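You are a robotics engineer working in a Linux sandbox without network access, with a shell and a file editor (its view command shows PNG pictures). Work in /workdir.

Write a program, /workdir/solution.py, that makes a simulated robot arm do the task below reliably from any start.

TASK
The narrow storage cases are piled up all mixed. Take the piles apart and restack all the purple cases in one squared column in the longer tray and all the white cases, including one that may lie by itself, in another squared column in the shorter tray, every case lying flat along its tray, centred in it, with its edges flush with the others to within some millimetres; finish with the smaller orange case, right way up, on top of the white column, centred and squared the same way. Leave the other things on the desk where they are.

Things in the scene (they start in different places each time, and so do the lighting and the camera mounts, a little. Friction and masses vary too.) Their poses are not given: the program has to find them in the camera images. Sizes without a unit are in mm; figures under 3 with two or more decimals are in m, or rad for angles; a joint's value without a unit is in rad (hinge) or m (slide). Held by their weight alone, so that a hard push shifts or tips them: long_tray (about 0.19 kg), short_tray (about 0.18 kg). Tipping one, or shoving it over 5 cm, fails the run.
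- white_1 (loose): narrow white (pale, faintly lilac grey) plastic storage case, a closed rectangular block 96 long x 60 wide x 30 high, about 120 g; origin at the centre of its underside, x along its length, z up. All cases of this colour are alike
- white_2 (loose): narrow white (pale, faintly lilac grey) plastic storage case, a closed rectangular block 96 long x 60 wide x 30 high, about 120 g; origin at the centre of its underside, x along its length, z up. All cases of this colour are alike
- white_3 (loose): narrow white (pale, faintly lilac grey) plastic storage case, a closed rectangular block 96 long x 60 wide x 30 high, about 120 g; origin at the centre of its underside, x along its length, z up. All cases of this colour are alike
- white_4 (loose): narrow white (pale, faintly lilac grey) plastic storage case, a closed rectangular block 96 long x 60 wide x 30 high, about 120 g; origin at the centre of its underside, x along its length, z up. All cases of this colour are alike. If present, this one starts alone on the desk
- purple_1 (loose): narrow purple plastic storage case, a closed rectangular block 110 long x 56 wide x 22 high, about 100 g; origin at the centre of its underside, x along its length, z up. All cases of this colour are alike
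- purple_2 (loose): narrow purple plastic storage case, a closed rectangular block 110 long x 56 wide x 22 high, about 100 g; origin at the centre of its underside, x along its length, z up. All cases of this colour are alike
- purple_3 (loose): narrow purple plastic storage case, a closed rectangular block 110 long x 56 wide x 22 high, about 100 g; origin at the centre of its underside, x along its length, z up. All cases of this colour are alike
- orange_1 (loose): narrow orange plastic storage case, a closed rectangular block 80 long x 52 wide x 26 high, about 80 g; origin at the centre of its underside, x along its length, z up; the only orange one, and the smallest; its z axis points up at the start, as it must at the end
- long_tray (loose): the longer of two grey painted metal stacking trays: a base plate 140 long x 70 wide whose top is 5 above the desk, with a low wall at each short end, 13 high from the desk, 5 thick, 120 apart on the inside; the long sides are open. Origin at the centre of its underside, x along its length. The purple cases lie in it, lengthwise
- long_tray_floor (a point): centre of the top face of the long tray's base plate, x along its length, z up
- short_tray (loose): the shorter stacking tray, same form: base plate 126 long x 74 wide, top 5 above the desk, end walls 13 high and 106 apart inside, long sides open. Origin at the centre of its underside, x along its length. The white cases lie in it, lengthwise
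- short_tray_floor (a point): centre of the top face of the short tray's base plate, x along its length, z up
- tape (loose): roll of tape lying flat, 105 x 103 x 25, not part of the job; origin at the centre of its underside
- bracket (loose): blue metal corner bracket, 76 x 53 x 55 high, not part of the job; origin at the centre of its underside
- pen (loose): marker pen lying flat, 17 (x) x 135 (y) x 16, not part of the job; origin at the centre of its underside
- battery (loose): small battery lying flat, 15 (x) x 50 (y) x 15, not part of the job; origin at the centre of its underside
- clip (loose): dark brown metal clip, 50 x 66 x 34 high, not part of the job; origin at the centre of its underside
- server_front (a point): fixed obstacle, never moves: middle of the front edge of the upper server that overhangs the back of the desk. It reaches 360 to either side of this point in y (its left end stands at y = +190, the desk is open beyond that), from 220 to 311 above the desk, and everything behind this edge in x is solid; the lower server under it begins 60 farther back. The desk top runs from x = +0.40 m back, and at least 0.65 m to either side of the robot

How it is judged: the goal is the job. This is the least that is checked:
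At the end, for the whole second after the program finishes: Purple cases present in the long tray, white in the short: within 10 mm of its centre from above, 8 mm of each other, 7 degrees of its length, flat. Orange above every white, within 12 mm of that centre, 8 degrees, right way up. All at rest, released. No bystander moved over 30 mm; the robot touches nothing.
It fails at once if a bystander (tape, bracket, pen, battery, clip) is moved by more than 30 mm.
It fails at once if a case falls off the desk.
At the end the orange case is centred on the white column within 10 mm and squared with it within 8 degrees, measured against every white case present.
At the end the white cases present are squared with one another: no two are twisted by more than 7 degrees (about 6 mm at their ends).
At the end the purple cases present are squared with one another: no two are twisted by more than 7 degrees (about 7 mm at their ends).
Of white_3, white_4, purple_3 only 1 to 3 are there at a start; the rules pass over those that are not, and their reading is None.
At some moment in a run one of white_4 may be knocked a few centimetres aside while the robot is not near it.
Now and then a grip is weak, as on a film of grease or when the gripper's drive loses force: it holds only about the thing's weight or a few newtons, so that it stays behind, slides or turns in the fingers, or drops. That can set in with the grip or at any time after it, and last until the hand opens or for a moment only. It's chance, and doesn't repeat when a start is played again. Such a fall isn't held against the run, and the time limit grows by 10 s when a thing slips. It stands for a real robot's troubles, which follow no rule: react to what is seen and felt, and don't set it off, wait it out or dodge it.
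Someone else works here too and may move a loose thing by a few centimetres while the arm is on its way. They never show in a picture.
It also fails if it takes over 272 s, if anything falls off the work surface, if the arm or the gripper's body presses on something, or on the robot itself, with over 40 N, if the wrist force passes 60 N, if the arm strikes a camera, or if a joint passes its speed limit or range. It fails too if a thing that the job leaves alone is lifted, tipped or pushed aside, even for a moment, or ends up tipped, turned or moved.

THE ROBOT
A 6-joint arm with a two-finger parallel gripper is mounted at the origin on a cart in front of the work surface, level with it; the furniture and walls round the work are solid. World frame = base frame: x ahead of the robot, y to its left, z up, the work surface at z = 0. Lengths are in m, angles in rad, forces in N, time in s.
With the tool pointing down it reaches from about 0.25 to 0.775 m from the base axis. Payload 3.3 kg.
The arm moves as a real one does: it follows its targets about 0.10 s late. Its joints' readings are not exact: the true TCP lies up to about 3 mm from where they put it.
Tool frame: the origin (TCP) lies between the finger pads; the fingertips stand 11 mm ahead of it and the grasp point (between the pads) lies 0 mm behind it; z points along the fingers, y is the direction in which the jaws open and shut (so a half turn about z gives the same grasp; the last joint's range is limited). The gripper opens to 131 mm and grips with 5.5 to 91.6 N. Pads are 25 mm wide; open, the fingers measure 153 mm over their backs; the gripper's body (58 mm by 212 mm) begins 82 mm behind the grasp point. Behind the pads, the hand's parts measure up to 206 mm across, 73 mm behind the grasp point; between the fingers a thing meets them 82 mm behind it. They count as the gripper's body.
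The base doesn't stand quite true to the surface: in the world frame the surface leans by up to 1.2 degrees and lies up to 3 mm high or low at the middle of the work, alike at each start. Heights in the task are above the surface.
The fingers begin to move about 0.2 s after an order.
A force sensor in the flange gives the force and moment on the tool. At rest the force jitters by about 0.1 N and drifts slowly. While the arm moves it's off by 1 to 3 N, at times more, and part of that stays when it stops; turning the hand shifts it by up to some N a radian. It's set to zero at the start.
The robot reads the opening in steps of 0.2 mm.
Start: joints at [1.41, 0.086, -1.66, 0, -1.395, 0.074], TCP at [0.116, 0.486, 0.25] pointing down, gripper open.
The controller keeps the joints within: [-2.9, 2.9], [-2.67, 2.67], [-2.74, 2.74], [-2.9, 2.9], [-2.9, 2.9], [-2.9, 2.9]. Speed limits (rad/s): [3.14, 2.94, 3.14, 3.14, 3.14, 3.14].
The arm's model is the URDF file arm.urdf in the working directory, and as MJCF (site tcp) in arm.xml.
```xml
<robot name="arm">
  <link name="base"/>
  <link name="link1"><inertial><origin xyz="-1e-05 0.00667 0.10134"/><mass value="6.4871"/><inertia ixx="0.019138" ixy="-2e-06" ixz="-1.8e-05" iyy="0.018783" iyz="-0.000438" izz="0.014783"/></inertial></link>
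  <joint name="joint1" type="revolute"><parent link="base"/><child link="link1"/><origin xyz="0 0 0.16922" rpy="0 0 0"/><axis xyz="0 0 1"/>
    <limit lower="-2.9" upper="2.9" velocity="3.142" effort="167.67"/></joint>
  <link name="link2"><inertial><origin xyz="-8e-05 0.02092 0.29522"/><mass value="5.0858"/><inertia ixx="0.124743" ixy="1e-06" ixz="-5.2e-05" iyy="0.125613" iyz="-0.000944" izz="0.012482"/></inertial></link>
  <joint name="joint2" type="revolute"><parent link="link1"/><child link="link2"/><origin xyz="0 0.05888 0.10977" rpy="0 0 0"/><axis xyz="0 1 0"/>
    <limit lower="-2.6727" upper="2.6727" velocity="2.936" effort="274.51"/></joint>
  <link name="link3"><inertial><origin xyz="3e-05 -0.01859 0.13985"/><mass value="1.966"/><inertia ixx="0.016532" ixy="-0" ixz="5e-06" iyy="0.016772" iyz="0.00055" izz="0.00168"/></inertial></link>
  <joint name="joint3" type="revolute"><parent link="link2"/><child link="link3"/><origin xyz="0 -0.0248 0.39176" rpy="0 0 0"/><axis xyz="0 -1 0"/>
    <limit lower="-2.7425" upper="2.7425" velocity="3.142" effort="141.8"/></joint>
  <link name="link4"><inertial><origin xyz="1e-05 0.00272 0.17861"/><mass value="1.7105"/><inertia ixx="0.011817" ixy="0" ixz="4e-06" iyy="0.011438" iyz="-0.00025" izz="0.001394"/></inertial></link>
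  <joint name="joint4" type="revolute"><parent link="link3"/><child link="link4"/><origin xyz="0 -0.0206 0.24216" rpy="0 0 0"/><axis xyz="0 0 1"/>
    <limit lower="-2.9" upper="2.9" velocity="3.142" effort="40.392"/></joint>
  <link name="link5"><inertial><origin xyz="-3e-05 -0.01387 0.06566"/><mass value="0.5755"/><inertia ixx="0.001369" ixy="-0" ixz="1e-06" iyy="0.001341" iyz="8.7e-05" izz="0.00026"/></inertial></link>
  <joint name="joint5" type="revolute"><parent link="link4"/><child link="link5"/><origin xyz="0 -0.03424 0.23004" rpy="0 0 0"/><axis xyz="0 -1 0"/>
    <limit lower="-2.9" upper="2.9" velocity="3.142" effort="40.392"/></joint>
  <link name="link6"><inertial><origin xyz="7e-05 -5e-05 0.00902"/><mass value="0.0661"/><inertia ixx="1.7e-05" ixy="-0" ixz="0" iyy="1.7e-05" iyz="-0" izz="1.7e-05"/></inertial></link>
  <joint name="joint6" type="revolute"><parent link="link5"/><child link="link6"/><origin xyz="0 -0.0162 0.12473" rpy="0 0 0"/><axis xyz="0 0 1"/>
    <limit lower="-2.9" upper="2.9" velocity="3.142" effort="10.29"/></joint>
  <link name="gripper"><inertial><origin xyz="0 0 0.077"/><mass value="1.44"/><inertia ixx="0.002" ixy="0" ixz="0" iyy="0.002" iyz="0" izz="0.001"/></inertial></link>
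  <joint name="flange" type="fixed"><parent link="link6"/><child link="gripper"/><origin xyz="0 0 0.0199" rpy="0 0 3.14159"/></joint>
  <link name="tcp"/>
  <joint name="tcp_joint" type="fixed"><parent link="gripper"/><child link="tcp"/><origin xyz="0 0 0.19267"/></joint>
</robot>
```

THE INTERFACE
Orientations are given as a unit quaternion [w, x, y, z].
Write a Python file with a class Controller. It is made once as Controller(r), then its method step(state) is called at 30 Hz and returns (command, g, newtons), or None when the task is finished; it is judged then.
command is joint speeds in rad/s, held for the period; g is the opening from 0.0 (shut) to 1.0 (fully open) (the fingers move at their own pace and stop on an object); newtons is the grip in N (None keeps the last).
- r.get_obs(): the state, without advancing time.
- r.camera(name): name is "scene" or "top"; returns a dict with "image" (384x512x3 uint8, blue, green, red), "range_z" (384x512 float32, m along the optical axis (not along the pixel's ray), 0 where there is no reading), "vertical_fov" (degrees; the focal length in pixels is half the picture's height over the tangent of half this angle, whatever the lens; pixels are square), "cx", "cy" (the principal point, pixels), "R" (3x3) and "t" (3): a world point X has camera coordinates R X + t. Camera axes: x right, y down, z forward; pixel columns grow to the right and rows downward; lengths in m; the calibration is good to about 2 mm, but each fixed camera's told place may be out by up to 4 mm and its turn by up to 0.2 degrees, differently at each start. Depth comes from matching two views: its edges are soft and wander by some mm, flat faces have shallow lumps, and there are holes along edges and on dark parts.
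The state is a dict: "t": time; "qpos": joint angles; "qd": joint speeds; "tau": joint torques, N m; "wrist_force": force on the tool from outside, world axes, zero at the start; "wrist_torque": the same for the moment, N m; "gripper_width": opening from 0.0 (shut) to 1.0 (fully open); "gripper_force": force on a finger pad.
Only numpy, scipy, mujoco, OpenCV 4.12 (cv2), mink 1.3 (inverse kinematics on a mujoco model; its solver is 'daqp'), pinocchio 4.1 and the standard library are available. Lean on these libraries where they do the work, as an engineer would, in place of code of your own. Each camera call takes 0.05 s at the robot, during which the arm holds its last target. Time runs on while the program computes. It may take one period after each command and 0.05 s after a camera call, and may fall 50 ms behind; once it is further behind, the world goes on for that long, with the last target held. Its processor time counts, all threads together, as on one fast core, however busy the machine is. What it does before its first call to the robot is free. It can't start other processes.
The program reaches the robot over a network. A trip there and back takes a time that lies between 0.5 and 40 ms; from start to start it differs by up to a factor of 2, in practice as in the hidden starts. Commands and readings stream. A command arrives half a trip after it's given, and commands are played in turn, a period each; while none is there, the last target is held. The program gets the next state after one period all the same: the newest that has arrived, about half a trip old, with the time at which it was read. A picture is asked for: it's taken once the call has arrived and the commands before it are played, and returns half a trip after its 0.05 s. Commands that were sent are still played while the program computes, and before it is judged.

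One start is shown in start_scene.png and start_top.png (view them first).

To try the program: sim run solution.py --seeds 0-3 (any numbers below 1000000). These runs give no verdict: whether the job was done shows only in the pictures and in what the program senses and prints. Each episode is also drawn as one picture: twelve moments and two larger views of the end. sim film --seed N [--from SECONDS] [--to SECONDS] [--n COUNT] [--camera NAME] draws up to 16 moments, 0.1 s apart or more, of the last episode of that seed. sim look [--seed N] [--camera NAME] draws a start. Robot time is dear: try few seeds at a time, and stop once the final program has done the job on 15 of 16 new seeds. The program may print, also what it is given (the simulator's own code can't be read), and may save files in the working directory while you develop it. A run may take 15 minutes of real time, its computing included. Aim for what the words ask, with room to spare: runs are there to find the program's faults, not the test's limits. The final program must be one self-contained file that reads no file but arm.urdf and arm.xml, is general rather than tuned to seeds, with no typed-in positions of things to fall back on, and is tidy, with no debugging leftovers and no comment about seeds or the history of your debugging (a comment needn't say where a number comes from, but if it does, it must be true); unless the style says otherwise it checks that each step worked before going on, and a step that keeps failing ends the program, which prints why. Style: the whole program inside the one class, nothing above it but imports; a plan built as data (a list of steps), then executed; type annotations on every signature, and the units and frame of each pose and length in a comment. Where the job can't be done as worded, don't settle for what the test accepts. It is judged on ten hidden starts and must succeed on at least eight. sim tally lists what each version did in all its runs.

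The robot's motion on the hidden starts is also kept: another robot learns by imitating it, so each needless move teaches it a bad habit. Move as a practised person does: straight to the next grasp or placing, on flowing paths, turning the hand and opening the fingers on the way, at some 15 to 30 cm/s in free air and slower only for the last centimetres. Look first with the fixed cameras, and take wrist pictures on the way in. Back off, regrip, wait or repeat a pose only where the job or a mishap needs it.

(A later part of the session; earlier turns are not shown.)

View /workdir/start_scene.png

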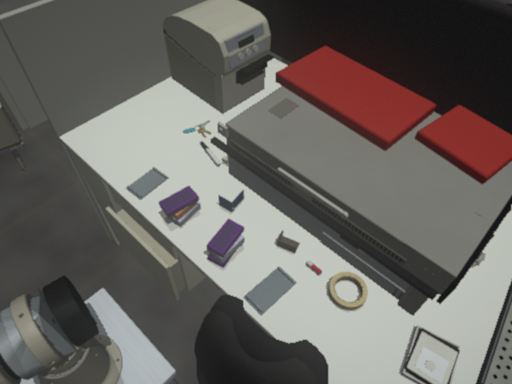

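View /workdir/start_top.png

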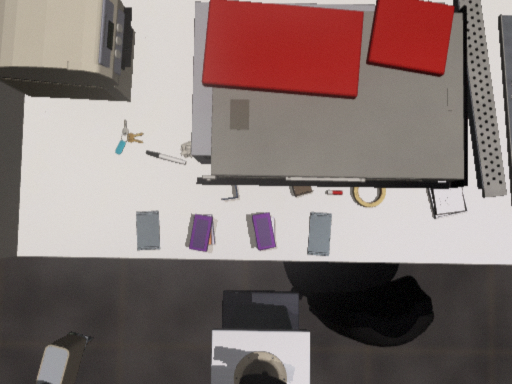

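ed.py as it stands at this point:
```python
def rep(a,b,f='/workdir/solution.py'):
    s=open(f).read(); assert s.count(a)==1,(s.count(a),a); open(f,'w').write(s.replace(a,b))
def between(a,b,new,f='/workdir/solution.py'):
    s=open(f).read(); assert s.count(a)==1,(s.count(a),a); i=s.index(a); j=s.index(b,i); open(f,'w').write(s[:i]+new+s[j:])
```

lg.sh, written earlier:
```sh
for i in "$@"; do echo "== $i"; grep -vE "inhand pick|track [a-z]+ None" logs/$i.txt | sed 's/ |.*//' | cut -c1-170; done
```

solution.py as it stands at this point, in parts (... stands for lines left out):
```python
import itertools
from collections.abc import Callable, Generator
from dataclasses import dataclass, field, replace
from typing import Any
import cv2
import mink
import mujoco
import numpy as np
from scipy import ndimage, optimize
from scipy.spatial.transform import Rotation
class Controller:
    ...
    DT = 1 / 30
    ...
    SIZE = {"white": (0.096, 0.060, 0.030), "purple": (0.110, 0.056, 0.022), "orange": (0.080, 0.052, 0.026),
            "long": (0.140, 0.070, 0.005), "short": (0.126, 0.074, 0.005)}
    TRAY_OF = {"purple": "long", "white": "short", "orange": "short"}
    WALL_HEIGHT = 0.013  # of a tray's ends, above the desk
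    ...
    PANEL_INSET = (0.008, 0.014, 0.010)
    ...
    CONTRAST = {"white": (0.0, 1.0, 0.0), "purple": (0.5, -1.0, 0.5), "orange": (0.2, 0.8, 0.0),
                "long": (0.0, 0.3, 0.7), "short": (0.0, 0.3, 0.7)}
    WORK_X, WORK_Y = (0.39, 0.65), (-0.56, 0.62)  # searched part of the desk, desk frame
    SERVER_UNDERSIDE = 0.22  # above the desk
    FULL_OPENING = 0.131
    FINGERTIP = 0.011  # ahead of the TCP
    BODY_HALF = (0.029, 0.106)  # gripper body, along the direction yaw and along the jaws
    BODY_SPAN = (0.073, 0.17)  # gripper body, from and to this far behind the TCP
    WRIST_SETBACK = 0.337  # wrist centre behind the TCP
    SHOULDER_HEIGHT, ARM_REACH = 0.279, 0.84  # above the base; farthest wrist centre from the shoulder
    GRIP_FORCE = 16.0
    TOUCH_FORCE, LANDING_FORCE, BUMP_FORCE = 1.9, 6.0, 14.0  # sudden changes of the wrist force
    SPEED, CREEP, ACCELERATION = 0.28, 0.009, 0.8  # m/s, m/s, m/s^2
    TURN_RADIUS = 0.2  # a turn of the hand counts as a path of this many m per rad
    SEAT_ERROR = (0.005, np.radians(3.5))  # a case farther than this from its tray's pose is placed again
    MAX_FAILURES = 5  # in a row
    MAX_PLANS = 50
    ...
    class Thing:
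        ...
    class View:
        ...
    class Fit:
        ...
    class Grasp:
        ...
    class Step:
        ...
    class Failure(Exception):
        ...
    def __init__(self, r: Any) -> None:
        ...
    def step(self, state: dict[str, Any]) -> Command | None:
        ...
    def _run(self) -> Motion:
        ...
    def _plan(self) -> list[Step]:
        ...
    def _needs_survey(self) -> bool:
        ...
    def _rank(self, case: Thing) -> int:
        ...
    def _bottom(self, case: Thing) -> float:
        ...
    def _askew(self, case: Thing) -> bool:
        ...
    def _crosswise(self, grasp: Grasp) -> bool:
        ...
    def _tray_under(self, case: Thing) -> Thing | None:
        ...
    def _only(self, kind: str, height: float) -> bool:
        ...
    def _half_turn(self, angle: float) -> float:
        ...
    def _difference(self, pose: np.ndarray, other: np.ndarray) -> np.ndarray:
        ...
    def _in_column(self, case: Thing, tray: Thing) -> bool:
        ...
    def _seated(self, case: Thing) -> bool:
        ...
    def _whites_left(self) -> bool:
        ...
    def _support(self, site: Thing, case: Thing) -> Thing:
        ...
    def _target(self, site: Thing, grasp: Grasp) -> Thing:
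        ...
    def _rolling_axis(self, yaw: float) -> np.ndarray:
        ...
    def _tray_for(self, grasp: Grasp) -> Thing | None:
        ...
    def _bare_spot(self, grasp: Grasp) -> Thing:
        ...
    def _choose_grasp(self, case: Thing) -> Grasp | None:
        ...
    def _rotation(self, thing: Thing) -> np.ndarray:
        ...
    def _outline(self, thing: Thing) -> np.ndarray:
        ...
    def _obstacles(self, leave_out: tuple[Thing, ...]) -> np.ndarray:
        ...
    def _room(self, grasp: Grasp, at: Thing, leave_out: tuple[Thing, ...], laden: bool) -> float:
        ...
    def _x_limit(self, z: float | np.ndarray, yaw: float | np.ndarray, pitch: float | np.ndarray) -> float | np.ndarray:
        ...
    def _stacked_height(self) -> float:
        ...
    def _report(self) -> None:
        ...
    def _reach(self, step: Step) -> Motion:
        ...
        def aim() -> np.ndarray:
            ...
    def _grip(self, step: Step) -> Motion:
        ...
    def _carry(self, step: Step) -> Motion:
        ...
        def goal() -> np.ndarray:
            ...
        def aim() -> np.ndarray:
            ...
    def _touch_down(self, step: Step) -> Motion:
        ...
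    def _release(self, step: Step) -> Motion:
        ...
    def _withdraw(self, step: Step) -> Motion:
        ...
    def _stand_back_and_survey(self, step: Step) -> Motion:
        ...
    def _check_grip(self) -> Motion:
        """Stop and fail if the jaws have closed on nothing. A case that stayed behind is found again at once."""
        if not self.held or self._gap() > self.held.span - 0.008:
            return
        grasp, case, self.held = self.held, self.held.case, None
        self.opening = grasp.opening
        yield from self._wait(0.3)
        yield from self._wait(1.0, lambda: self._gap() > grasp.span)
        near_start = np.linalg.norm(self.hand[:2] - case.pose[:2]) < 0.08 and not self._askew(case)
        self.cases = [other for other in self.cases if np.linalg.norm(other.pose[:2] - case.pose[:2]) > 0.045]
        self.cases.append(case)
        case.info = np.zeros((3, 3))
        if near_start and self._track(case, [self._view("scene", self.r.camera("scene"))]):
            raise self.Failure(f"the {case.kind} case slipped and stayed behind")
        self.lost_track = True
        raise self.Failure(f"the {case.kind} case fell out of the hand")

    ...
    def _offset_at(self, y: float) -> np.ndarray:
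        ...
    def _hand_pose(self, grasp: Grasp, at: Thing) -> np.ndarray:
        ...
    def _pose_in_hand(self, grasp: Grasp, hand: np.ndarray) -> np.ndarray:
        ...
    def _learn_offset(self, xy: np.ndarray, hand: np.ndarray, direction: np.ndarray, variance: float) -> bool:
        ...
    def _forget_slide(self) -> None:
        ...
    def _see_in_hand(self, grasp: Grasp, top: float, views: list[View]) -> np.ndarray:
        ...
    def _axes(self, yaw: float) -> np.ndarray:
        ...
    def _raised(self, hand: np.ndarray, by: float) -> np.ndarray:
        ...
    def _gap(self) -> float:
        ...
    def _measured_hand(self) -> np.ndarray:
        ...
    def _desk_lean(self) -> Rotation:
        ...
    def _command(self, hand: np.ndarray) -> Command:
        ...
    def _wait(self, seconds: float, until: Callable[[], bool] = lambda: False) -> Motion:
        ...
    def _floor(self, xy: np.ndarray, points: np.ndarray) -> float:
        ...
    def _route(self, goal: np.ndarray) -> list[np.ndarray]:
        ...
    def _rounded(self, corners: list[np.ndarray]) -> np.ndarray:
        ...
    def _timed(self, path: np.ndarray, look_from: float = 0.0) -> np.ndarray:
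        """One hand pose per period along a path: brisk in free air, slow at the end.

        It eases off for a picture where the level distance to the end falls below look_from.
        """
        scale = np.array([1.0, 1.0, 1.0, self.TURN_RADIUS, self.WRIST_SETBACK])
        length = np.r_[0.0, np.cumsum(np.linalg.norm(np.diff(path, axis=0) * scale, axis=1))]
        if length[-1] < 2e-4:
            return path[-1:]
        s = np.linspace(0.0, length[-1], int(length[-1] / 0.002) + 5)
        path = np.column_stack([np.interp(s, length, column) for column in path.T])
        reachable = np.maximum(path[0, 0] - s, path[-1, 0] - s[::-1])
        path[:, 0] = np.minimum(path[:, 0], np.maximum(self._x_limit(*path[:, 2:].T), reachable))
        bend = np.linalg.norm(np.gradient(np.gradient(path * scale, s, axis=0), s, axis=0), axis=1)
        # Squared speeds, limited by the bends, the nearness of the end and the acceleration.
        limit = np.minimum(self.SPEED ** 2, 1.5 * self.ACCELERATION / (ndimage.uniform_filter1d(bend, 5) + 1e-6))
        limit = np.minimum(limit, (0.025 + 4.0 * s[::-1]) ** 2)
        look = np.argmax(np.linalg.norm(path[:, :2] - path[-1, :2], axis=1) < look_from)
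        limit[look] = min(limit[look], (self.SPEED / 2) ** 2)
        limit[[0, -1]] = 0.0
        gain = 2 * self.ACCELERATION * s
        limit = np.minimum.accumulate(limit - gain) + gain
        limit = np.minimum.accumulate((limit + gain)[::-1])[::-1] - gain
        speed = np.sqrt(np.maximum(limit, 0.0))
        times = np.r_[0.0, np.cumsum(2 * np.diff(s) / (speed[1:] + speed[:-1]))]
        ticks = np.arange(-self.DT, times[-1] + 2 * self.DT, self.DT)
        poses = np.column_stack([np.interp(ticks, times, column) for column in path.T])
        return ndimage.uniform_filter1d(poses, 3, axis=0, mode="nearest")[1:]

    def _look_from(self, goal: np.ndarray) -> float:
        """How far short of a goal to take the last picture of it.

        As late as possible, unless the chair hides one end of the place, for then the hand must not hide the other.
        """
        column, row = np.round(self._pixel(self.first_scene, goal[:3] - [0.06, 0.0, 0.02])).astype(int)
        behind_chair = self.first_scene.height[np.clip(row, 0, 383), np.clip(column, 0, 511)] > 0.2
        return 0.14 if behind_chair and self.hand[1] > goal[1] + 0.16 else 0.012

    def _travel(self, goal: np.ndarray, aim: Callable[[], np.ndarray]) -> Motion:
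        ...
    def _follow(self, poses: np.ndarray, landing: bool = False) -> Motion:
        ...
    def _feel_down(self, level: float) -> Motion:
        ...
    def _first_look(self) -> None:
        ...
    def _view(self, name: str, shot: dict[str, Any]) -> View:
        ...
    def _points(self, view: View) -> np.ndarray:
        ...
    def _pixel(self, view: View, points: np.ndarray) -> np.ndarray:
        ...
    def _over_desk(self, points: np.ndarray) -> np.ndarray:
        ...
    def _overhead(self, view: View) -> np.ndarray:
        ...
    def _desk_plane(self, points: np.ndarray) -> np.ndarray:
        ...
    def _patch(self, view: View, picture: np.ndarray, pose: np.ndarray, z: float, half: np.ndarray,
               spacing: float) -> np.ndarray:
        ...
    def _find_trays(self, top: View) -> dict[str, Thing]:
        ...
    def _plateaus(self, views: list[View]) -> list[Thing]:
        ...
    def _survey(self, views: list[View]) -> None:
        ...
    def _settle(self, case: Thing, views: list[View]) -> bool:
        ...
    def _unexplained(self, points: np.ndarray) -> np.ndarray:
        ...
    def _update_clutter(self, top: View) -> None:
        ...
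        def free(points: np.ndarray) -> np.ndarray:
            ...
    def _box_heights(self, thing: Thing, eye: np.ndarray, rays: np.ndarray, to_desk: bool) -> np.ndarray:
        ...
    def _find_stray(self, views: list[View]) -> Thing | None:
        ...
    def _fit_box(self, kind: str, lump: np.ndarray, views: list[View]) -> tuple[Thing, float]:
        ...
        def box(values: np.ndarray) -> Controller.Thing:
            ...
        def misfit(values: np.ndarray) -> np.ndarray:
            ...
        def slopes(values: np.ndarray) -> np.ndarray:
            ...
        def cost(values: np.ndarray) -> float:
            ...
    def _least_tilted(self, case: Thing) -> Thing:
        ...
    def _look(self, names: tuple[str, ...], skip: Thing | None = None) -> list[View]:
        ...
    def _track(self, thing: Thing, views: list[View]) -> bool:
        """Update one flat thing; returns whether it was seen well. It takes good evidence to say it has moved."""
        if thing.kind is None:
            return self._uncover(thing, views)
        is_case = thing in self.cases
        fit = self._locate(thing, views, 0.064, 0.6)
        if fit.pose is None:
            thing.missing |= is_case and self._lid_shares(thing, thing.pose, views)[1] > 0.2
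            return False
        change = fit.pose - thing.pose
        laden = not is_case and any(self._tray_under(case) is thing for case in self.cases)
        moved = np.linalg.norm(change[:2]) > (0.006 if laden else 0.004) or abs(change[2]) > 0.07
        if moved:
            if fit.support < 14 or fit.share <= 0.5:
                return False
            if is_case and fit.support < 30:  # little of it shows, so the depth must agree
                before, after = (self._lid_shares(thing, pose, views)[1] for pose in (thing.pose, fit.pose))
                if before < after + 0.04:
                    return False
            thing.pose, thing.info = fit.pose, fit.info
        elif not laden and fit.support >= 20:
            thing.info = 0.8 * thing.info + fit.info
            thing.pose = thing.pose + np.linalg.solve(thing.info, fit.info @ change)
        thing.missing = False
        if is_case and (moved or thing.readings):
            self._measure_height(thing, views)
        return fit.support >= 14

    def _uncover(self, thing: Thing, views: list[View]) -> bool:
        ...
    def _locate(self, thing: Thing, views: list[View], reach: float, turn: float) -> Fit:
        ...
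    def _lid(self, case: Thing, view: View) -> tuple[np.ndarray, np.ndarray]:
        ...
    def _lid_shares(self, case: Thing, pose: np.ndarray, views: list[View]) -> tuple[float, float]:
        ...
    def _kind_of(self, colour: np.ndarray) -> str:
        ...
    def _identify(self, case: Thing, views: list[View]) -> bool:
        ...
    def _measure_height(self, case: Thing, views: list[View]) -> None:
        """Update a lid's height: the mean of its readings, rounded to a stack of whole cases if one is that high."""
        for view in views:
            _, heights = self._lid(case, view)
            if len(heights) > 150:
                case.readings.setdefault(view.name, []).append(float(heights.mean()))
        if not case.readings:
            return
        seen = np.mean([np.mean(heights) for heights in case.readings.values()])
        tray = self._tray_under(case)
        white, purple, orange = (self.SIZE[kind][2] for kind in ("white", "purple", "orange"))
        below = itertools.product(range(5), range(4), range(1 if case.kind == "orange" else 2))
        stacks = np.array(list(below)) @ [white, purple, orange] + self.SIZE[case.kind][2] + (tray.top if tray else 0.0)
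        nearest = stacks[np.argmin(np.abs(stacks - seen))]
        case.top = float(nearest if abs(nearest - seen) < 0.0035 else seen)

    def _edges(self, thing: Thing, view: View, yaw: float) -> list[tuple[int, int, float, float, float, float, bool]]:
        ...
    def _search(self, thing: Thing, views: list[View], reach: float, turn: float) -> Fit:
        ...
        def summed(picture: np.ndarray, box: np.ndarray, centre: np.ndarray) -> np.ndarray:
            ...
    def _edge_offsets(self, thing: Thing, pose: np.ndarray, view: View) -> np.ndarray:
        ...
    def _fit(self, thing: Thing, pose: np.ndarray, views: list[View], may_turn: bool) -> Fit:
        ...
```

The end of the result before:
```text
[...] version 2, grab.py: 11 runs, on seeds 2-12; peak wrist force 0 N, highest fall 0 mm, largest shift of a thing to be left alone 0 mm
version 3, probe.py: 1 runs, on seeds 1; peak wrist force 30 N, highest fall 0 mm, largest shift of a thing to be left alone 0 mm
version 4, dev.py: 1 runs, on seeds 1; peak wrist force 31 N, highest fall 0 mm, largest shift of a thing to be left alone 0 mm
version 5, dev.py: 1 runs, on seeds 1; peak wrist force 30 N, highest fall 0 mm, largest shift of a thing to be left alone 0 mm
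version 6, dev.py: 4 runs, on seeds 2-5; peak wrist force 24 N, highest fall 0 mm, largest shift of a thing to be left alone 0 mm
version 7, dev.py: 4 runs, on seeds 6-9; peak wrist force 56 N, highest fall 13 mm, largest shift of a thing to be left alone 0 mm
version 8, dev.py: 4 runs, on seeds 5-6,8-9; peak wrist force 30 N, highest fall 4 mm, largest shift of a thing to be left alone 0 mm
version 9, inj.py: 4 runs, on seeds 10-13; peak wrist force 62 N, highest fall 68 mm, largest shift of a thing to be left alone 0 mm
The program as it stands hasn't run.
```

```bash
cd /workdir && sed -n 1024,1070p solution.py; cat rv.py st.py; cat logs/1[2-5].txt | head -5; ls logs runs
```

View /workdir/start_scene.png

View /workdir/start_top.png

```text

        def misfit(values: np.ndarray) -> np.ndarray:
            return np.concatenate([
                (cv2.GaussianBlur(np.maximum(known, self._box_heights(box(values), eye, rays, False)), (0, 0), 1.3)
                 - seen)[valid][::2] for eye, rays, known, seen, valid in windows])

        def slopes(values: np.ndarray) -> np.ndarray:
            steps = np.diag([0.002, 0.002, 0.05, 0.002, 0.05, 0.05])
            return np.column_stack([(misfit(values + d) - misfit(values - d)) / (2 * d.sum()) for d in steps])

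        def cost(values: np.ndarray) -> float:
            return float(np.log1p((misfit(values) / 0.005) ** 2).sum())

        major = np.linalg.eigh(np.cov(lump[:, :2].T))[1][:, 1]
        starts = []
        for turn, axis, angle in itertools.product((0.0, np.pi / 2), (0, 1), np.radians([-60, -30, 5, 30, 60, 90])):
            yaw = self._half_turn(np.arctan2(major[1], major[0]) + turn)
            values = np.r_[centre[:2], yaw, 0.0, angle * self._axes(yaw)[axis]]
            extent = np.abs(self._rotation(box(values))[2]) @ size / 2
            values[3] = max(peak - extent, extent)
            starts.append(values)
        values = min((optimize.least_squares(misfit, start, slopes, loss="cauchy", f_scale=0.005, max_nfev=12,
                                             x_scale=[1, 1, 25, 1, 25, 25]).x for start in sorted(starts, key=cost)[:4]),
                     key=cost)
        covered = np.concatenate([(self._box_heights(box(values), eye, rays, False) > known)[valid][::2]
                                  for eye, rays, known, _, valid in windows])
        without = values - [0.0, 0.0, 0.0, 1.0, 0.0, 0.0]  # sunk out of sight
        before, after = (np.abs(misfit(each)[covered]).sum() for each in (without, values))
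        gain = cost(without) - cost(values) if covered.sum() > 80 and after < 0.4 * before else 0.0
        return self._least_tilted(box(values)), gain

    def _least_tilted(self, case: Thing) -> Thing:
        """The same box with whichever large face is more upward as its lid."""
        rotation = self._rotation(case)
        length_axis, normal = rotation[:, 0], rotation[:, 2] * np.copysign(1.0, rotation[2, 2])
        if case.kind == "orange" and normal[2] < 0.25 and abs(length_axis[2]) < 0.35:
            forward = self._rolling_axis(np.arctan2(length_axis[1], length_axis[0]))
            normal = normal * np.sign(normal[:2] @ [-forward[1], forward[0]])  # on its side: always roll it one way
        axis = np.array([-normal[1], normal[0]]) / max(np.linalg.norm(normal[:2]), 1e-9)
        tilt = axis * np.arccos(np.clip(normal[2], -1.0, 1.0))
        level = Rotation.from_rotvec([*-tilt, 0.0]).apply(length_axis)
        return replace(case, pose=np.r_[case.pose[:2], self._half_turn(np.arctan2(level[1], level[0]))], tilt=tilt)

    # ------------------------------------------------------------------ tracking

    def _look(self, names: tuple[str, ...], skip: Thing | None = None) -> list[View]:
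        """Take pictures and bring every thing that shows in them up to date."""
from off import *
import sys
def load(i):
    m=pickle.load(open(f'runs/{i}/m.pkl','rb')); c=Controller(None); c.to_base=m['to_base']; c.trays={k:c.Thing(k,p,.005) for k,p in m['trays'].items()}
    def V(j):
        n,t,s=pickle.load(open(f'runs/{i}/{j%m["n"]}.pkl','rb')); return c._view(n,s)
    return m,c,V
def crop(v,p,k=5,r=32):
    q=v.project@np.r_[p,1]; q=q[:2]/q[2]
    return cv2.resize(cv2.getRectSubPix(v.image,(2*r,2*r),tuple(np.round(q).astype(float))),None,fx=k,fy=k,interpolation=cv2.INTER_CUBIC)
def grid(L,n):
    L=L+[L[0]*0]*(-len(L)%n); return np.vstack([np.hstack(L[i:i+n]) for i in range(0,len(L),n)])
def lab(I,s): cv2.putText(I,s,(2,12),0,.42,(0,0,255),1); return I
if __name__=='__main__':
    m,c,V=load(int(sys.argv[1])); L=[]
    for e in m['ev']:
        if e[0]=='hand':
            t=c.Thing(e[5],e[6],e[7]); L.append(lab(draw(c,V(e[1]),t),str(e[1])))
    cv2.imwrite('a.png',cv2.resize(grid(L,5),None,fx=1.4,fy=1.4))
from rv import *
def survey(i,j,held=0):
    m,c,V=load(i); d={(n,0):pickle.load(open(f'runs/{i}/{k}.pkl','rb'))[2] for k,n in enumerate(('top','scene'))}
    c.r=R(d); c._first_look(); c.trays={k:c.Thing(k,p,.005) for k,p in m['trays'].items()}; c.total_height-=held
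    vs=[V(j),V(j+1)]; c.hand=np.array([.3,.08,.19,0,0]); ob=c._fit_box
    def fb(kind,l,v):
        t=time.time(); r=ob(kind,l,v); print('  box',kind,len(l),r[0].pose*U,round(r[0].top,4),r[0].tilt*57.3,round(r[1]),round(time.time()-t,2)); return r
    c._fit_box=fb; c._survey(vs)
    for t in c.cases: print(t.kind,t.pose*U,round(t.top,4),t.tilt*57.3,t.upside_down)
    L=[]
    for v in vs:
        I=cv2.resize(v.image,None,fx=5,fy=5,interpolation=cv2.INTER_CUBIC)
        for t in c.cases:
            P=(np.array([[a,b,z] for a in(-.5,.5) for b in(-.5,.5) for z in(-.5,.5)])*c.SIZE[t.kind])@c._rotation(t).T+np.r_[t.pose[:2],t.top-c.SIZE[t.kind][2]/2]
            for q in c._pixel(v,P): cv2.circle(I,tuple(((q+.5)*5).astype(int)),2,(0,255,0),-1)
        L.append(I[900:1400,350:2250] if v.name=='top' else I[650:1920,400:2300])
    cv2.imwrite('a.png',np.vstack(L)); return c
if __name__=='__main__':
    c=survey(int(sys.argv[1]),int(sys.argv[2]),float(sys.argv[3]))
    p=c._plan(); g=p[0].grasp; print(g.case.kind,g.turn,g.pitch,g.slide,g.rise,g.opening,p[0].site.pose,c._hand_pose(g,g.case).round(3).tolist(),c._hand_pose(g,c._target(p[0].site,g)).round(3).tolist())
  0.00 [1] PLAN ['_reach'] white[481.9, 189.6, -6.5]@30 -> short[463.5, -193.6, 3.5]@5 g [-0.0, 0.0, 0.0, 92.0] | white[456.9, -7.2, -1.4]@108 purple[460.7, 390.8, 18.1]@74 white[481.9, 189.6, -6.5]@30
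  3.76 [4]   inhand pick [-0.1, 0.6, 0.0] off [-1.7, -0.4, -0.9, 0.7, 0.7]  dz 0.0 F [-1.7, 9.1, 0.4]
  5.86 [5]   track scene short [9.7, 12.8, -0.4] short[473.0, -180.8, 3.1]@5 
  7.47 [7]   inhand PLACE [0.2, 0.5, 0.0] off [-1.7, 0.1, -1.2, 1.7, 0.5]  dz -0.1 F [-4.9, 9.1, 20.0]
  7.80 [8] PLAN ['_reach'] white[456.7, -7.3, -1.6]@108 -> short[473.3, -180.8, 3.1]@5 g [0.0, 0.0, 0.0, 92.0] | white[456.7, -7.3, -1.6]@108 purple[460.6, 390.8, 18.0]@74 white[474.3, -180.5, 3.1]@35
logs:
0.txt
1.txt
10.txt
11.txt
12.txt
13.txt
14.txt
15.txt
2.txt
3.txt
4.txt
5.txt
6.txt
7.txt
8.txt
9.txt

runs:
0
1
10
11
12
13
14
15
2
3
4
5
6
7
8
9
```

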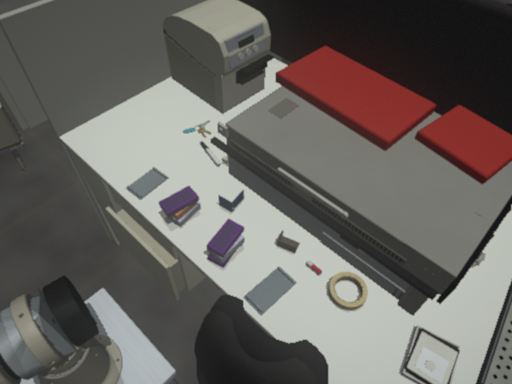

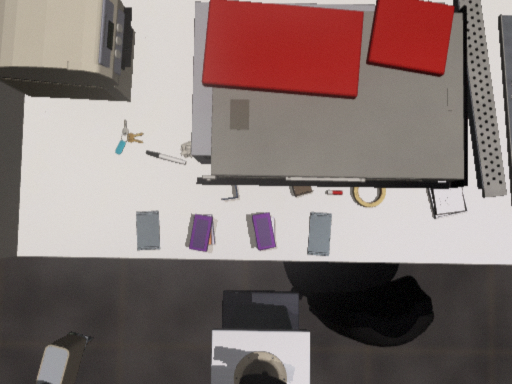

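```bash
cd /workdir && cat > p2.py <<'E'
from ed import *
rep("self._lid_shares(thing, thing.pose, views)[1] > 0.2","self._lid_shares(thing, thing.pose, views)[1] > 0.07")
rep("if not self.held or self._gap() > self.held.span - 0.008:","if not self.held or abs(self._gap() - self.held.span) < 0.0045:")
rep("(0.025 + 4.0 * s[::-1])","(0.02 + 3.4 * s[::-1])")
rep("return 0.14 if behind_chair","return 0.11 if behind_chair")
rep("""        below = itertools.product(range(5), range(4), range(1 if case.kind == "orange" else 2))
        stacks =""","""        counts = (range(5), range(4), range(1 if case.kind == "orange" else 2))
        if tray:
            counts = ([0], range(4), [0]) if tray.kind == "long" else (range(5), [0], [0])
        below = itertools.product(*counts)
        stacks =""")
E
python p2.py; sh lg.sh 12 13 14 15 | grep -vE "track" | cut -c1-150
```

```text
== 12
  0.00 [1] PLAN ['_reach'] white[481.9, 189.6, -6.5]@30 -> short[463.5, -193.6, 3.5]@5 g [-0.0, 0.0, 0.0, 92.0]
  7.47 [7]   inhand PLACE [0.2, 0.5, 0.0] off [-1.7, 0.1, -1.2, 1.7, 0.5]  dz -0.1 F [-4.9, 9.1, 20.0]
  7.80 [8] PLAN ['_reach'] white[456.7, -7.3, -1.6]@108 -> short[473.3, -180.8, 3.1]@5 g [0.0, 0.0, 0.0, 92.0]
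 12.20 [13]   inhand PLACE [0.1, 0.3, 0.0] off [-1.7, 0.2, -1.4, 2.3, 0.5]  dz -0.1 F [-3.8, 11.5, 17.4]
 12.53 [14] PLAN ['_reach'] purple[459.2, -3.4, 8.4]@78 -> long[464.0, -379.1, -1.5]@5 g [0.0, 0.0, 0.0, 88.0]
 17.57 [19]   inhand PLACE [0.0, 0.0, 0.0] off [-1.7, 0.2, -1.4, 2.3, 0.5] NOFIT dz -0.1 F [-3.6, 11.5, 15.8]
 17.91 [20] PLAN ['_reach'] purple[460.6, 390.9, 17.9]@74 -> long[464.0, -379.0, -1.6]@5 g [0.0, 0.0, 0.0, 88.0]
 26.44 [25]   inhand PLACE [0.0, 0.0, 0.0] off [-1.8, 0.1, -1.3, 2.6, 0.5] NOFIT dz -0.1 F [-3.0, 10.8, 16.0]
 26.77 [26] PLAN ['_reach'] white[466.7, 386.0, 5.6]@52 -> short[473.3, -180.8, 3.1]@5 g [-0.0, 0.0, 0.0, 92.0]
 29.84 [27] PLAN ['_reach'] white[479.8, -171.4, 3.4]@65 -> None[468.6, 145.0, 3.1]@0 g [-0.0, 0.0, 0.0, 92.0]
 36.18 [32] PLAN ['_reach'] white[478.4, -173.1, 2.7]@35 -> short[473.3, -180.8, 3.1]@5 g [0.0, 0.0, 0.0, 92.0]
 40.62 [37]   inhand PLACE [0.1, -0.0, 0.0] off [-1.8, 0.1, -1.3, 2.5, 0.5]  dz -0.1 F [-4.6, 9.8, 21.1]
 40.95 [38] PLAN ['_reach'] white[469.1, 145.1, 3.0]@30 -> short[473.3, -180.8, 3.1]@5 g [-0.0, 0.0, 0.0, 92.0]
 46.49 [43]   inhand PLACE [0.2, 0.1, 0.0] off [-1.8, 0.4, -1.3, 2.7, 0.5]  dz -0.0 F [-2.8, 11.5, 16.9]
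 46.83 [44] PLAN ['_reach'] white[466.7, 386.3, 5.6]@52 -> short[473.3, -180.8, 3.1]@5 g [-0.0, 0.0, 0.0, 92.0]
 53.79 [49]   inhand PLACE [0.1, -0.0, 0.0] off [-1.8, 0.5, -1.4, 2.2, 0.5]  dz -0.0 F [-3.5, 11.0, 15.7]
 54.12 [50] PLAN ['_reach'] purple[468.0, 386.6, -4.0]@22 -> long[464.0, -379.0, -1.6]@5 g [0.0, 0.0, 0.0, 88.0]
 62.27 [55]   inhand PLACE [0.0, 0.0, 0.0] off [-1.8, 0.5, -1.4, 2.3, 0.3] NOFIT dz 0.0 F [-2.6, 10.9, 12.2]
 62.60 [56] PLAN ['_reach'] orange[460.8, -4.5, 5.9]@56 -> None[468.6, 145.0, 3.1]@0 g [0.0, 0.0, 0.0, 84.0]
 67.80 [61] PLAN ['_reach'] white[463.1, 0.3, 8.6]@30 -> short[473.3, -180.8, 3.1]@5 g [-0.0, 0.0, 0.0, 92.0]
 72.17 [66]   inhand PLACE [-0.0, 0.0, 0.0] off [-1.8, 0.5, -1.4, 2.4, 0.7]  dz 0.1 F [-3.6, 10.9, 16.1]
 72.51 [67] PLAN ['_reach'] orange[469.1, 144.7, 3.0]@26 -> short[473.3, -180.8, 3.1]@5 g [0.0, 0.0, 0.0, 84.0]
 78.24 [72]   inhand PLACE [0.1, 0.0, 0.0] off [-1.8, 0.5, -1.5, 2.3, 0.5]  dz 0.1 F [-3.3, 9.5, 14.7]
 78.58 [73] PLAN []
 79.51 [75] PLAN []
== 13
  0.00 [1] PLAN ['_reach'] white[477.2, 385.6, 19.2]@108 -> short[468.2, -193.9, -8.9]@5 g [-0.0, 0.0, 0.0, 92.0]
  4.09 [4] INJECT white [ 4.76113596e+02  2.43097517e+02  1.31119617e+02  2.16984113e+02
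 -3.75126942e-16]
  5.22 [4] PLAN ['_stand_back_and_survey']
  6.72 [6] PLAN ['_reach'] white[463.8, 136.8, 5.1]@35 -> short[468.2, -193.9, -8.9]@5 g [0.0, 0.0, 0.0, 92.0]
  9.85 [9] INJECT white [4.66028314e+02 6.47067312e+01 1.17098650e+02 4.06374972e+01
 3.17116766e-50]
 10.98 [9] PLAN ['_stand_back_and_survey']
 12.82 [11] PLAN ['_reach'] white[465.8, 13.3, 1.6]@104 -> short[450.9, -220.7, -8.9]@5 g [0.0, 0.0, 0.0, 92.0]
 17.48 [16]   inhand PLACE [0.0, 1.1, 0.0] off [1.1, 0.1, -4.0, -1.1, 1.0]  dz -0.4 F [2.4, 6.4, 23.4]
 17.82 [17] PLAN ['_reach'] purple[480.5, -2.6, 7.6]@74 -> long[459.7, 188.5, -2.0]@5 g [-0.0, 0.0, 0.0, 88.0]
 22.32 [22]   inhand PLACE [-0.1, 0.0, 0.0] off [1.0, 0.2, -4.0, -1.1, 0.6]  dz 0.1 F [0.4, 4.5, 22.9]
 22.65 [23] PLAN ['_reach'] white[478.6, -5.1, 11.7]@52 -> short[450.8, -220.9, -9.0]@5 g [0.0, 0.0, 0.0, 92.0]
 27.12 [28]   inhand PLACE [0.2, 0.1, 0.0] off [1.0, 0.6, -4.0, -1.0, 0.6]  dz -0.3 F [3.0, 7.4, 21.3]
 27.45 [29] PLAN ['_reach'] purple[479.0, -1.7, 7.1]@22 -> long[459.7, 188.6, -1.9]@5 g [0.0, 0.0, 0.0, 88.0]
 31.98 [34]   inhand PLACE [0.2, -0.0, 0.0] off [1.0, 0.4, -4.0, -0.9, 0.5]  dz 0.1 F [2.6, 1.3, 19.7]
 32.32 [35] PLAN ['_reach'] purple[472.0, 386.5, 24.8]@78 -> long[459.7, 188.6, -1.9]@5 g [0.0, 0.0, 0.0, 88.0]
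 36.72 [40]   inhand PLACE [-0.2, 0.0, 0.0] off [1.1, 0.2, -4.0, -1.2, 0.6]  dz -0.3 F [0.2, 4.4, 18.1]
 37.05 [41] PLAN ['_reach'] orange[471.1, 386.2, 13.2]@56 -> None[465.0, 30.0, -9.0]@0 g [0.0, 0.0, 0.0, 84.0]
 42.72 [46] PLAN ['_reach'] white[470.6, 382.5, 11.2]@30 -> short[450.8, -220.9, -9.0]@5 g [-0.0, 0.0, 0.0, 92.0]
 49.65 [51]   inhand PLACE [-0.5, 0.2, 0.0] off [1.1, -0.3, -4.1, -1.6, 1.0]  dz -0.6 F [3.2, 6.8, 16.5]
 49.98 [52] PLAN ['_reach'] orange[465.0, 29.8, -9.2]@26 -> short[450.8, -220.9, -9.0]@5 g [0.0, 0.0, 0.0, 84.0]
 55.15 [57]   inhand PLACE [-0.0, 0.0, 0.0] off [1.2, -0.3, -4.1, -1.5, 0.6]  dz -0.2 F [2.2, 5.1, 17.0]
 55.48 [58] PLAN []
 56.42 [60] PLAN []
== 14
  0.00 [1] PLAN ['_reach'] white[454.8, 381.2, 0.5]@30 -> short[465.4, -381.2, 0.6]@5 g [0.0, 0.0, 0.0, 92.0]
  8.57 [6]   inhand PLACE [0.0, 0.0, 0.0] off [-0.3, -0.8, 0.7, -0.1, 0.6] NOFIT dz -0.2 F [-3.9, 4.4, 15.0]
  8.93 [7] PLAN ['_reach'] white[455.5, 194.2, -22.6]@108 -> short[465.2, -381.2, 0.9]@5 g [0.0, 0.0, 0.0, 92.0]
 16.32 [12]   inhand PLACE [1.9, 2.2, 0.0] off [-0.4, 1.8, -0.6, 2.5, -0.5]  dz -0.2 F [-2.7, 4.9, 11.7]
 16.67 [13] PLAN ['_reach'] purple[460.4, -194.7, -4.6]@74 -> long[471.8, 0.3, 6.8]@5 g [-0.0, 0.0, 0.0, 88.0]
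 21.08 [18]   inhand PLACE [-0.2, 0.4, 0.0] off [0.1, 1.9, -0.9, 2.1, 0.2]  dz -0.0 F [-6.1, 6.2, 25.1]
 21.43 [19] PLAN ['_reach'] white[463.9, -190.3, -0.5]@52 -> short[465.2, -381.2, 0.9]@5 g [0.0, 0.0, 0.0, 92.0]
 25.93 [24]   inhand PLACE [0.2, 0.0, 0.0] off [0.1, 2.2, -0.8, 2.1, 0.4]  dz -0.1 F [-2.0, 4.7, 14.2]
 26.27 [25] PLAN ['_reach'] purple[467.2, -193.1, -10.8]@22 -> long[471.7, 0.4, 6.9]@5 g [-0.0, 0.0, 0.0, 88.0]
 29.55 [28] INJECT purple [ 4.69944013e+002 -9.62157076e+001  7.93395698e+001 -3.07431631e+001
  2.41005843e-142]
 30.70 [29] PLAN ['_stand_back_and_survey']
 32.40 [31] PLAN ['_reach'] purple[472.9, 10.5, -1.5]@27 -> long[471.7, 0.4, 6.9]@5 g [0.0, 0.0, 0.0, 88.0]
 36.50 [36]   inhand PLACE [-0.1, 0.1, 0.0] off [0.7, 2.1, -0.8, 1.8, 0.6]  dz -0.0 F [-5.6, 4.9, 23.2]
 36.86 [37] PLAN ['_reach'] purple[477.4, -93.8, 6.2]@22 -> long[471.5, 0.5, 6.6]@5 g [-0.0, 0.0, 0.0, 72.0]
 39.58 [41] INJECT purple [ 4.73996826e+002 -1.17018586e+001  7.73939190e+001  1.10819074e+002
 -2.09359508e-210]
 41.30 [42]   inhand PLACE [-0.2, -0.2, 0.0] off [0.5, 2.3, -0.6, 2.1, 1.2]  dz 3.2 F [-7.6, 1.2, 24.0]
 41.67 [43] PLAN ['_reach'] purple[458.9, 195.5, -20.8]@82 -> long[471.5, 0.5, 6.6]@5 g [-0.0, 0.0, 0.0, 88.0]
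 46.83 [48]   inhand PLACE [-0.2, 0.1, 0.0] off [0.7, 2.1, -0.7, 2.0, 0.2]  dz 3.4 F [-6.5, 2.3, 26.0]
 47.20 [49] PLAN ['_reach'] orange[454.6, 193.8, -20.4]@56 -> None[468.4, -220.0, 0.9]@0 g [0.0, 0.0, 0.0, 84.0]
 53.12 [54] PLAN ['_reach'] white[455.5, 195.7, -13.3]@30 -> short[465.2, -381.2, 0.9]@5 g [0.0, 0.0, 0.0, 92.0]
 60.17 [59]   inhand PLACE [0.3, 0.0, 0.0] off [1.2, 2.8, -0.6, 2.5, -0.1]  dz -0.1 F [-2.1, 5.2, 11.1]
 60.52 [60] PLAN ['_reach'] orange[468.5, -220.5, 0.6]@26 -> short[465.2, -381.2, 0.9]@5 g [-0.0, 0.0, 0.0, 84.0]
 65.41 [65]   inhand PLACE [0.1, 0.0, 0.0] off [1.2, 2.8, -0.6, 2.6, 0.6]  dz -0.0 F [-3.0, 3.4, 13.8]
 65.76 [66] PLAN []
 66.69 [68] PLAN []
== 15
  0.00 [1] PLAN ['_reach'] white[469.0, 187.2, -4.5]@30 -> short[466.7, 7.3, 9.3]@5 g [0.0, 0.0, 0.0, 92.0]
  5.83 [6]   inhand PLACE [-0.1, 1.1, 0.0] off [0.8, -0.4, -2.1, 2.8, 0.0]  dz 0.5 F [-2.7, 3.6, 24.4]
  6.17 [7] PLAN ['_reach'] white[461.6, -179.3, -7.6]@108 -> short[466.6, 7.2, 9.2]@5 g [-0.0, 0.0, 0.0, 92.0]
  9.83 [11] INJECT white [4.67991052e+02 2.76979854e+00 8.80102598e+01 1.58534865e+02
 6.09852811e-50]
 11.47 [12]   inhand PLACE [-6.0, -0.9, 0.0] off [0.7, -0.4, -2.4, 4.3, 6.7]  dz 3.3 F [-3.8, 3.6, 27.0]
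 12.44 [13]   inhand PLACE [-0.2, 0.0, 0.0] off [0.8, -0.4, -2.5, 4.4, 6.8]  dz 5.2 F [-1.5, 2.8, 24.8]
 12.78 [14] PLAN ['_reach'] purple[465.9, -177.7, -10.2]@78 -> long[479.4, 377.1, 9.9]@5 g [0.0, 0.0, 0.0, 88.0]
 18.75 [19]   inhand PLACE [0.2, -0.2, 0.0] off [0.7, -0.8, -2.5, 5.1, 0.5]  dz -1.8 F [-1.5, 1.8, 13.2]
 19.08 [20] PLAN ['_reach'] purple[455.3, -376.5, 10.4]@74 -> long[479.4, 377.1, 9.8]@5 g [0.0, 0.0, 0.0, 88.0]
 27.82 [25]   inhand PLACE [-0.7, -0.2, 0.0] off [0.7, -0.1, -2.5, 5.3, 0.8]  dz -3.0 F [1.8, 1.4, 2.4]
 28.16 [26] PLAN ['_reach'] white[457.1, -377.9, 2.9]@52 -> short[466.6, 7.2, 9.2]@5 g [0.0, 0.0, 0.0, 92.0]
 33.57 [29] INJECT white [ 4.63012641e+02 -1.86714492e+02  1.06398323e+02  1.08229174e+02
  4.63737350e-80]
 34.70 [29] PLAN ['_stand_back_and_survey']
 36.37 [31] PLAN ['_reach'] purple[459.3, -374.2, 9.7]@22 -> long[479.4, 377.1, 9.8]@5 g [-0.0, 0.0, 0.0, 88.0]
 40.09 [33] PLAN ['_reach'] purple[478.6, 377.8, 9.2]@53 -> None[473.0, 210.0, 9.8]@0 g [-0.0, 0.0, 0.0, 88.0]
 47.37 [38] PLAN ['_reach'] purple[478.8, 376.6, 10.2]@31 -> long[479.4, 377.1, 9.8]@5 g [0.0, 0.0, 0.0, 88.0]
 51.73 [43]   inhand PLACE [0.5, 0.4, 0.0] off [0.6, -0.5, -2.3, 7.7, 0.2]  dz 3.4 F [-1.3, -0.8, 17.1]
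 52.08 [44] PLAN ['_reach'] purple[475.8, 211.9, 9.4]@22 -> long[479.5, 377.1, 9.9]@5 g [-0.0, 0.0, 0.0, 88.0]
 56.25 [49]   inhand PLACE [0.1, 0.1, 0.0] off [0.6, -0.5, -2.3, 7.4, 0.4]  dz -0.5 F [0.4, -0.1, 14.9]
 56.58 [50] PLAN ['_reach'] white[472.7, 21.8, 8.0]@65 -> None[473.0, 180.0, 9.2]@0 g [0.0, 0.0, 0.0, 92.0]
 61.76 [55] PLAN ['_reach'] purple[459.2, -374.2, 9.7]@22 -> long[479.5, 377.1, 9.9]@5 g [0.0, 0.0, 0.0, 88.0]
 70.03 [60]   inhand PLACE [-0.3, 0.1, 0.0] off [0.6, -0.3, -2.3, 7.2, 0.7]  dz -2.2 F [0.2, 0.7, 11.3]
 70.36 [61] PLAN ['_reach'] white[452.3, -60.0, 9.0]@35 -> None[473.0, -335.0, 9.2]@0 g [-1.6, 0.0, 0.0, 128.0]
 77.72 [66] PLAN ['_reach'] white[469.2, 21.5, 8.9]@35 -> short[466.6, 7.2, 9.2]@5 g [-0.0, 0.0, 0.0, 92.0]
 82.79 [71]   inhand PLACE [-0.0, 0.1, 0.0] off [1.5, -0.3, -2.4, 7.6, 0.5]  dz -0.0 F [-2.2, 3.7, 25.9]
 83.12 [72] PLAN ['_reach'] white[473.6, 181.2, 9.4]@30 -> short[466.6, 7.2, 9.2]@5 g [0.0, 0.0, 0.0, 92.0]
 87.33 [77]   inhand PLACE [-0.1, -0.0, 0.0] off [1.5, -0.4, -2.4, 7.6, 0.8]  dz 0.5 F [-1.1, 3.3, 20.0]
 87.67 [78] PLAN ['_reach'] white[475.0, -334.4, 9.5]@30 -> short[466.6, 7.2, 9.2]@5 g [-0.0, 0.0, 0.0, 92.0]
 93.41 [83]   inhand PLACE [-0.2, -0.1, 0.0] off [1.4, -0.3, -2.3, 7.5, 0.6]  dz -1.0 F [-1.2, 3.2, 18.7]
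 93.75 [84] PLAN ['_reach'] orange[468.7, -178.2, -14.5]@56 -> None[473.0, -335.0, 9.2]@0 g [0.0, 0.0, 0.0, 84.0]
 98.42 [89] PLAN ['_reach'] white[469.8, -184.6, -10.4]@30 -> short[466.6, 7.2, 9.2]@5 g [0.0, 0.0, 0.0, 92.0]
102.99 [94]   inhand PLACE [-0.2, -0.0, 0.0] off [1.4, -0.2, -2.3, 7.5, 0.6]  dz -0.5 F [-0.5, 1.0, 16.5]
103.33 [95] PLAN ['_reach'] orange[473.9, -335.9, 9.0]@26 -> short[466.6, 7.2, 9.2]@5 g [0.0, 0.0, 0.0, 84.0]
109.38 [100]   inhand PLACE [-0.2, -0.0, 0.0] off [1.3, -0.0, -2.3, 7.2, 0.8]  dz -1.0 F [-0.4, 2.4, 14.0]
109.71 [101] PLAN []
110.64 [103] PLAN []
```

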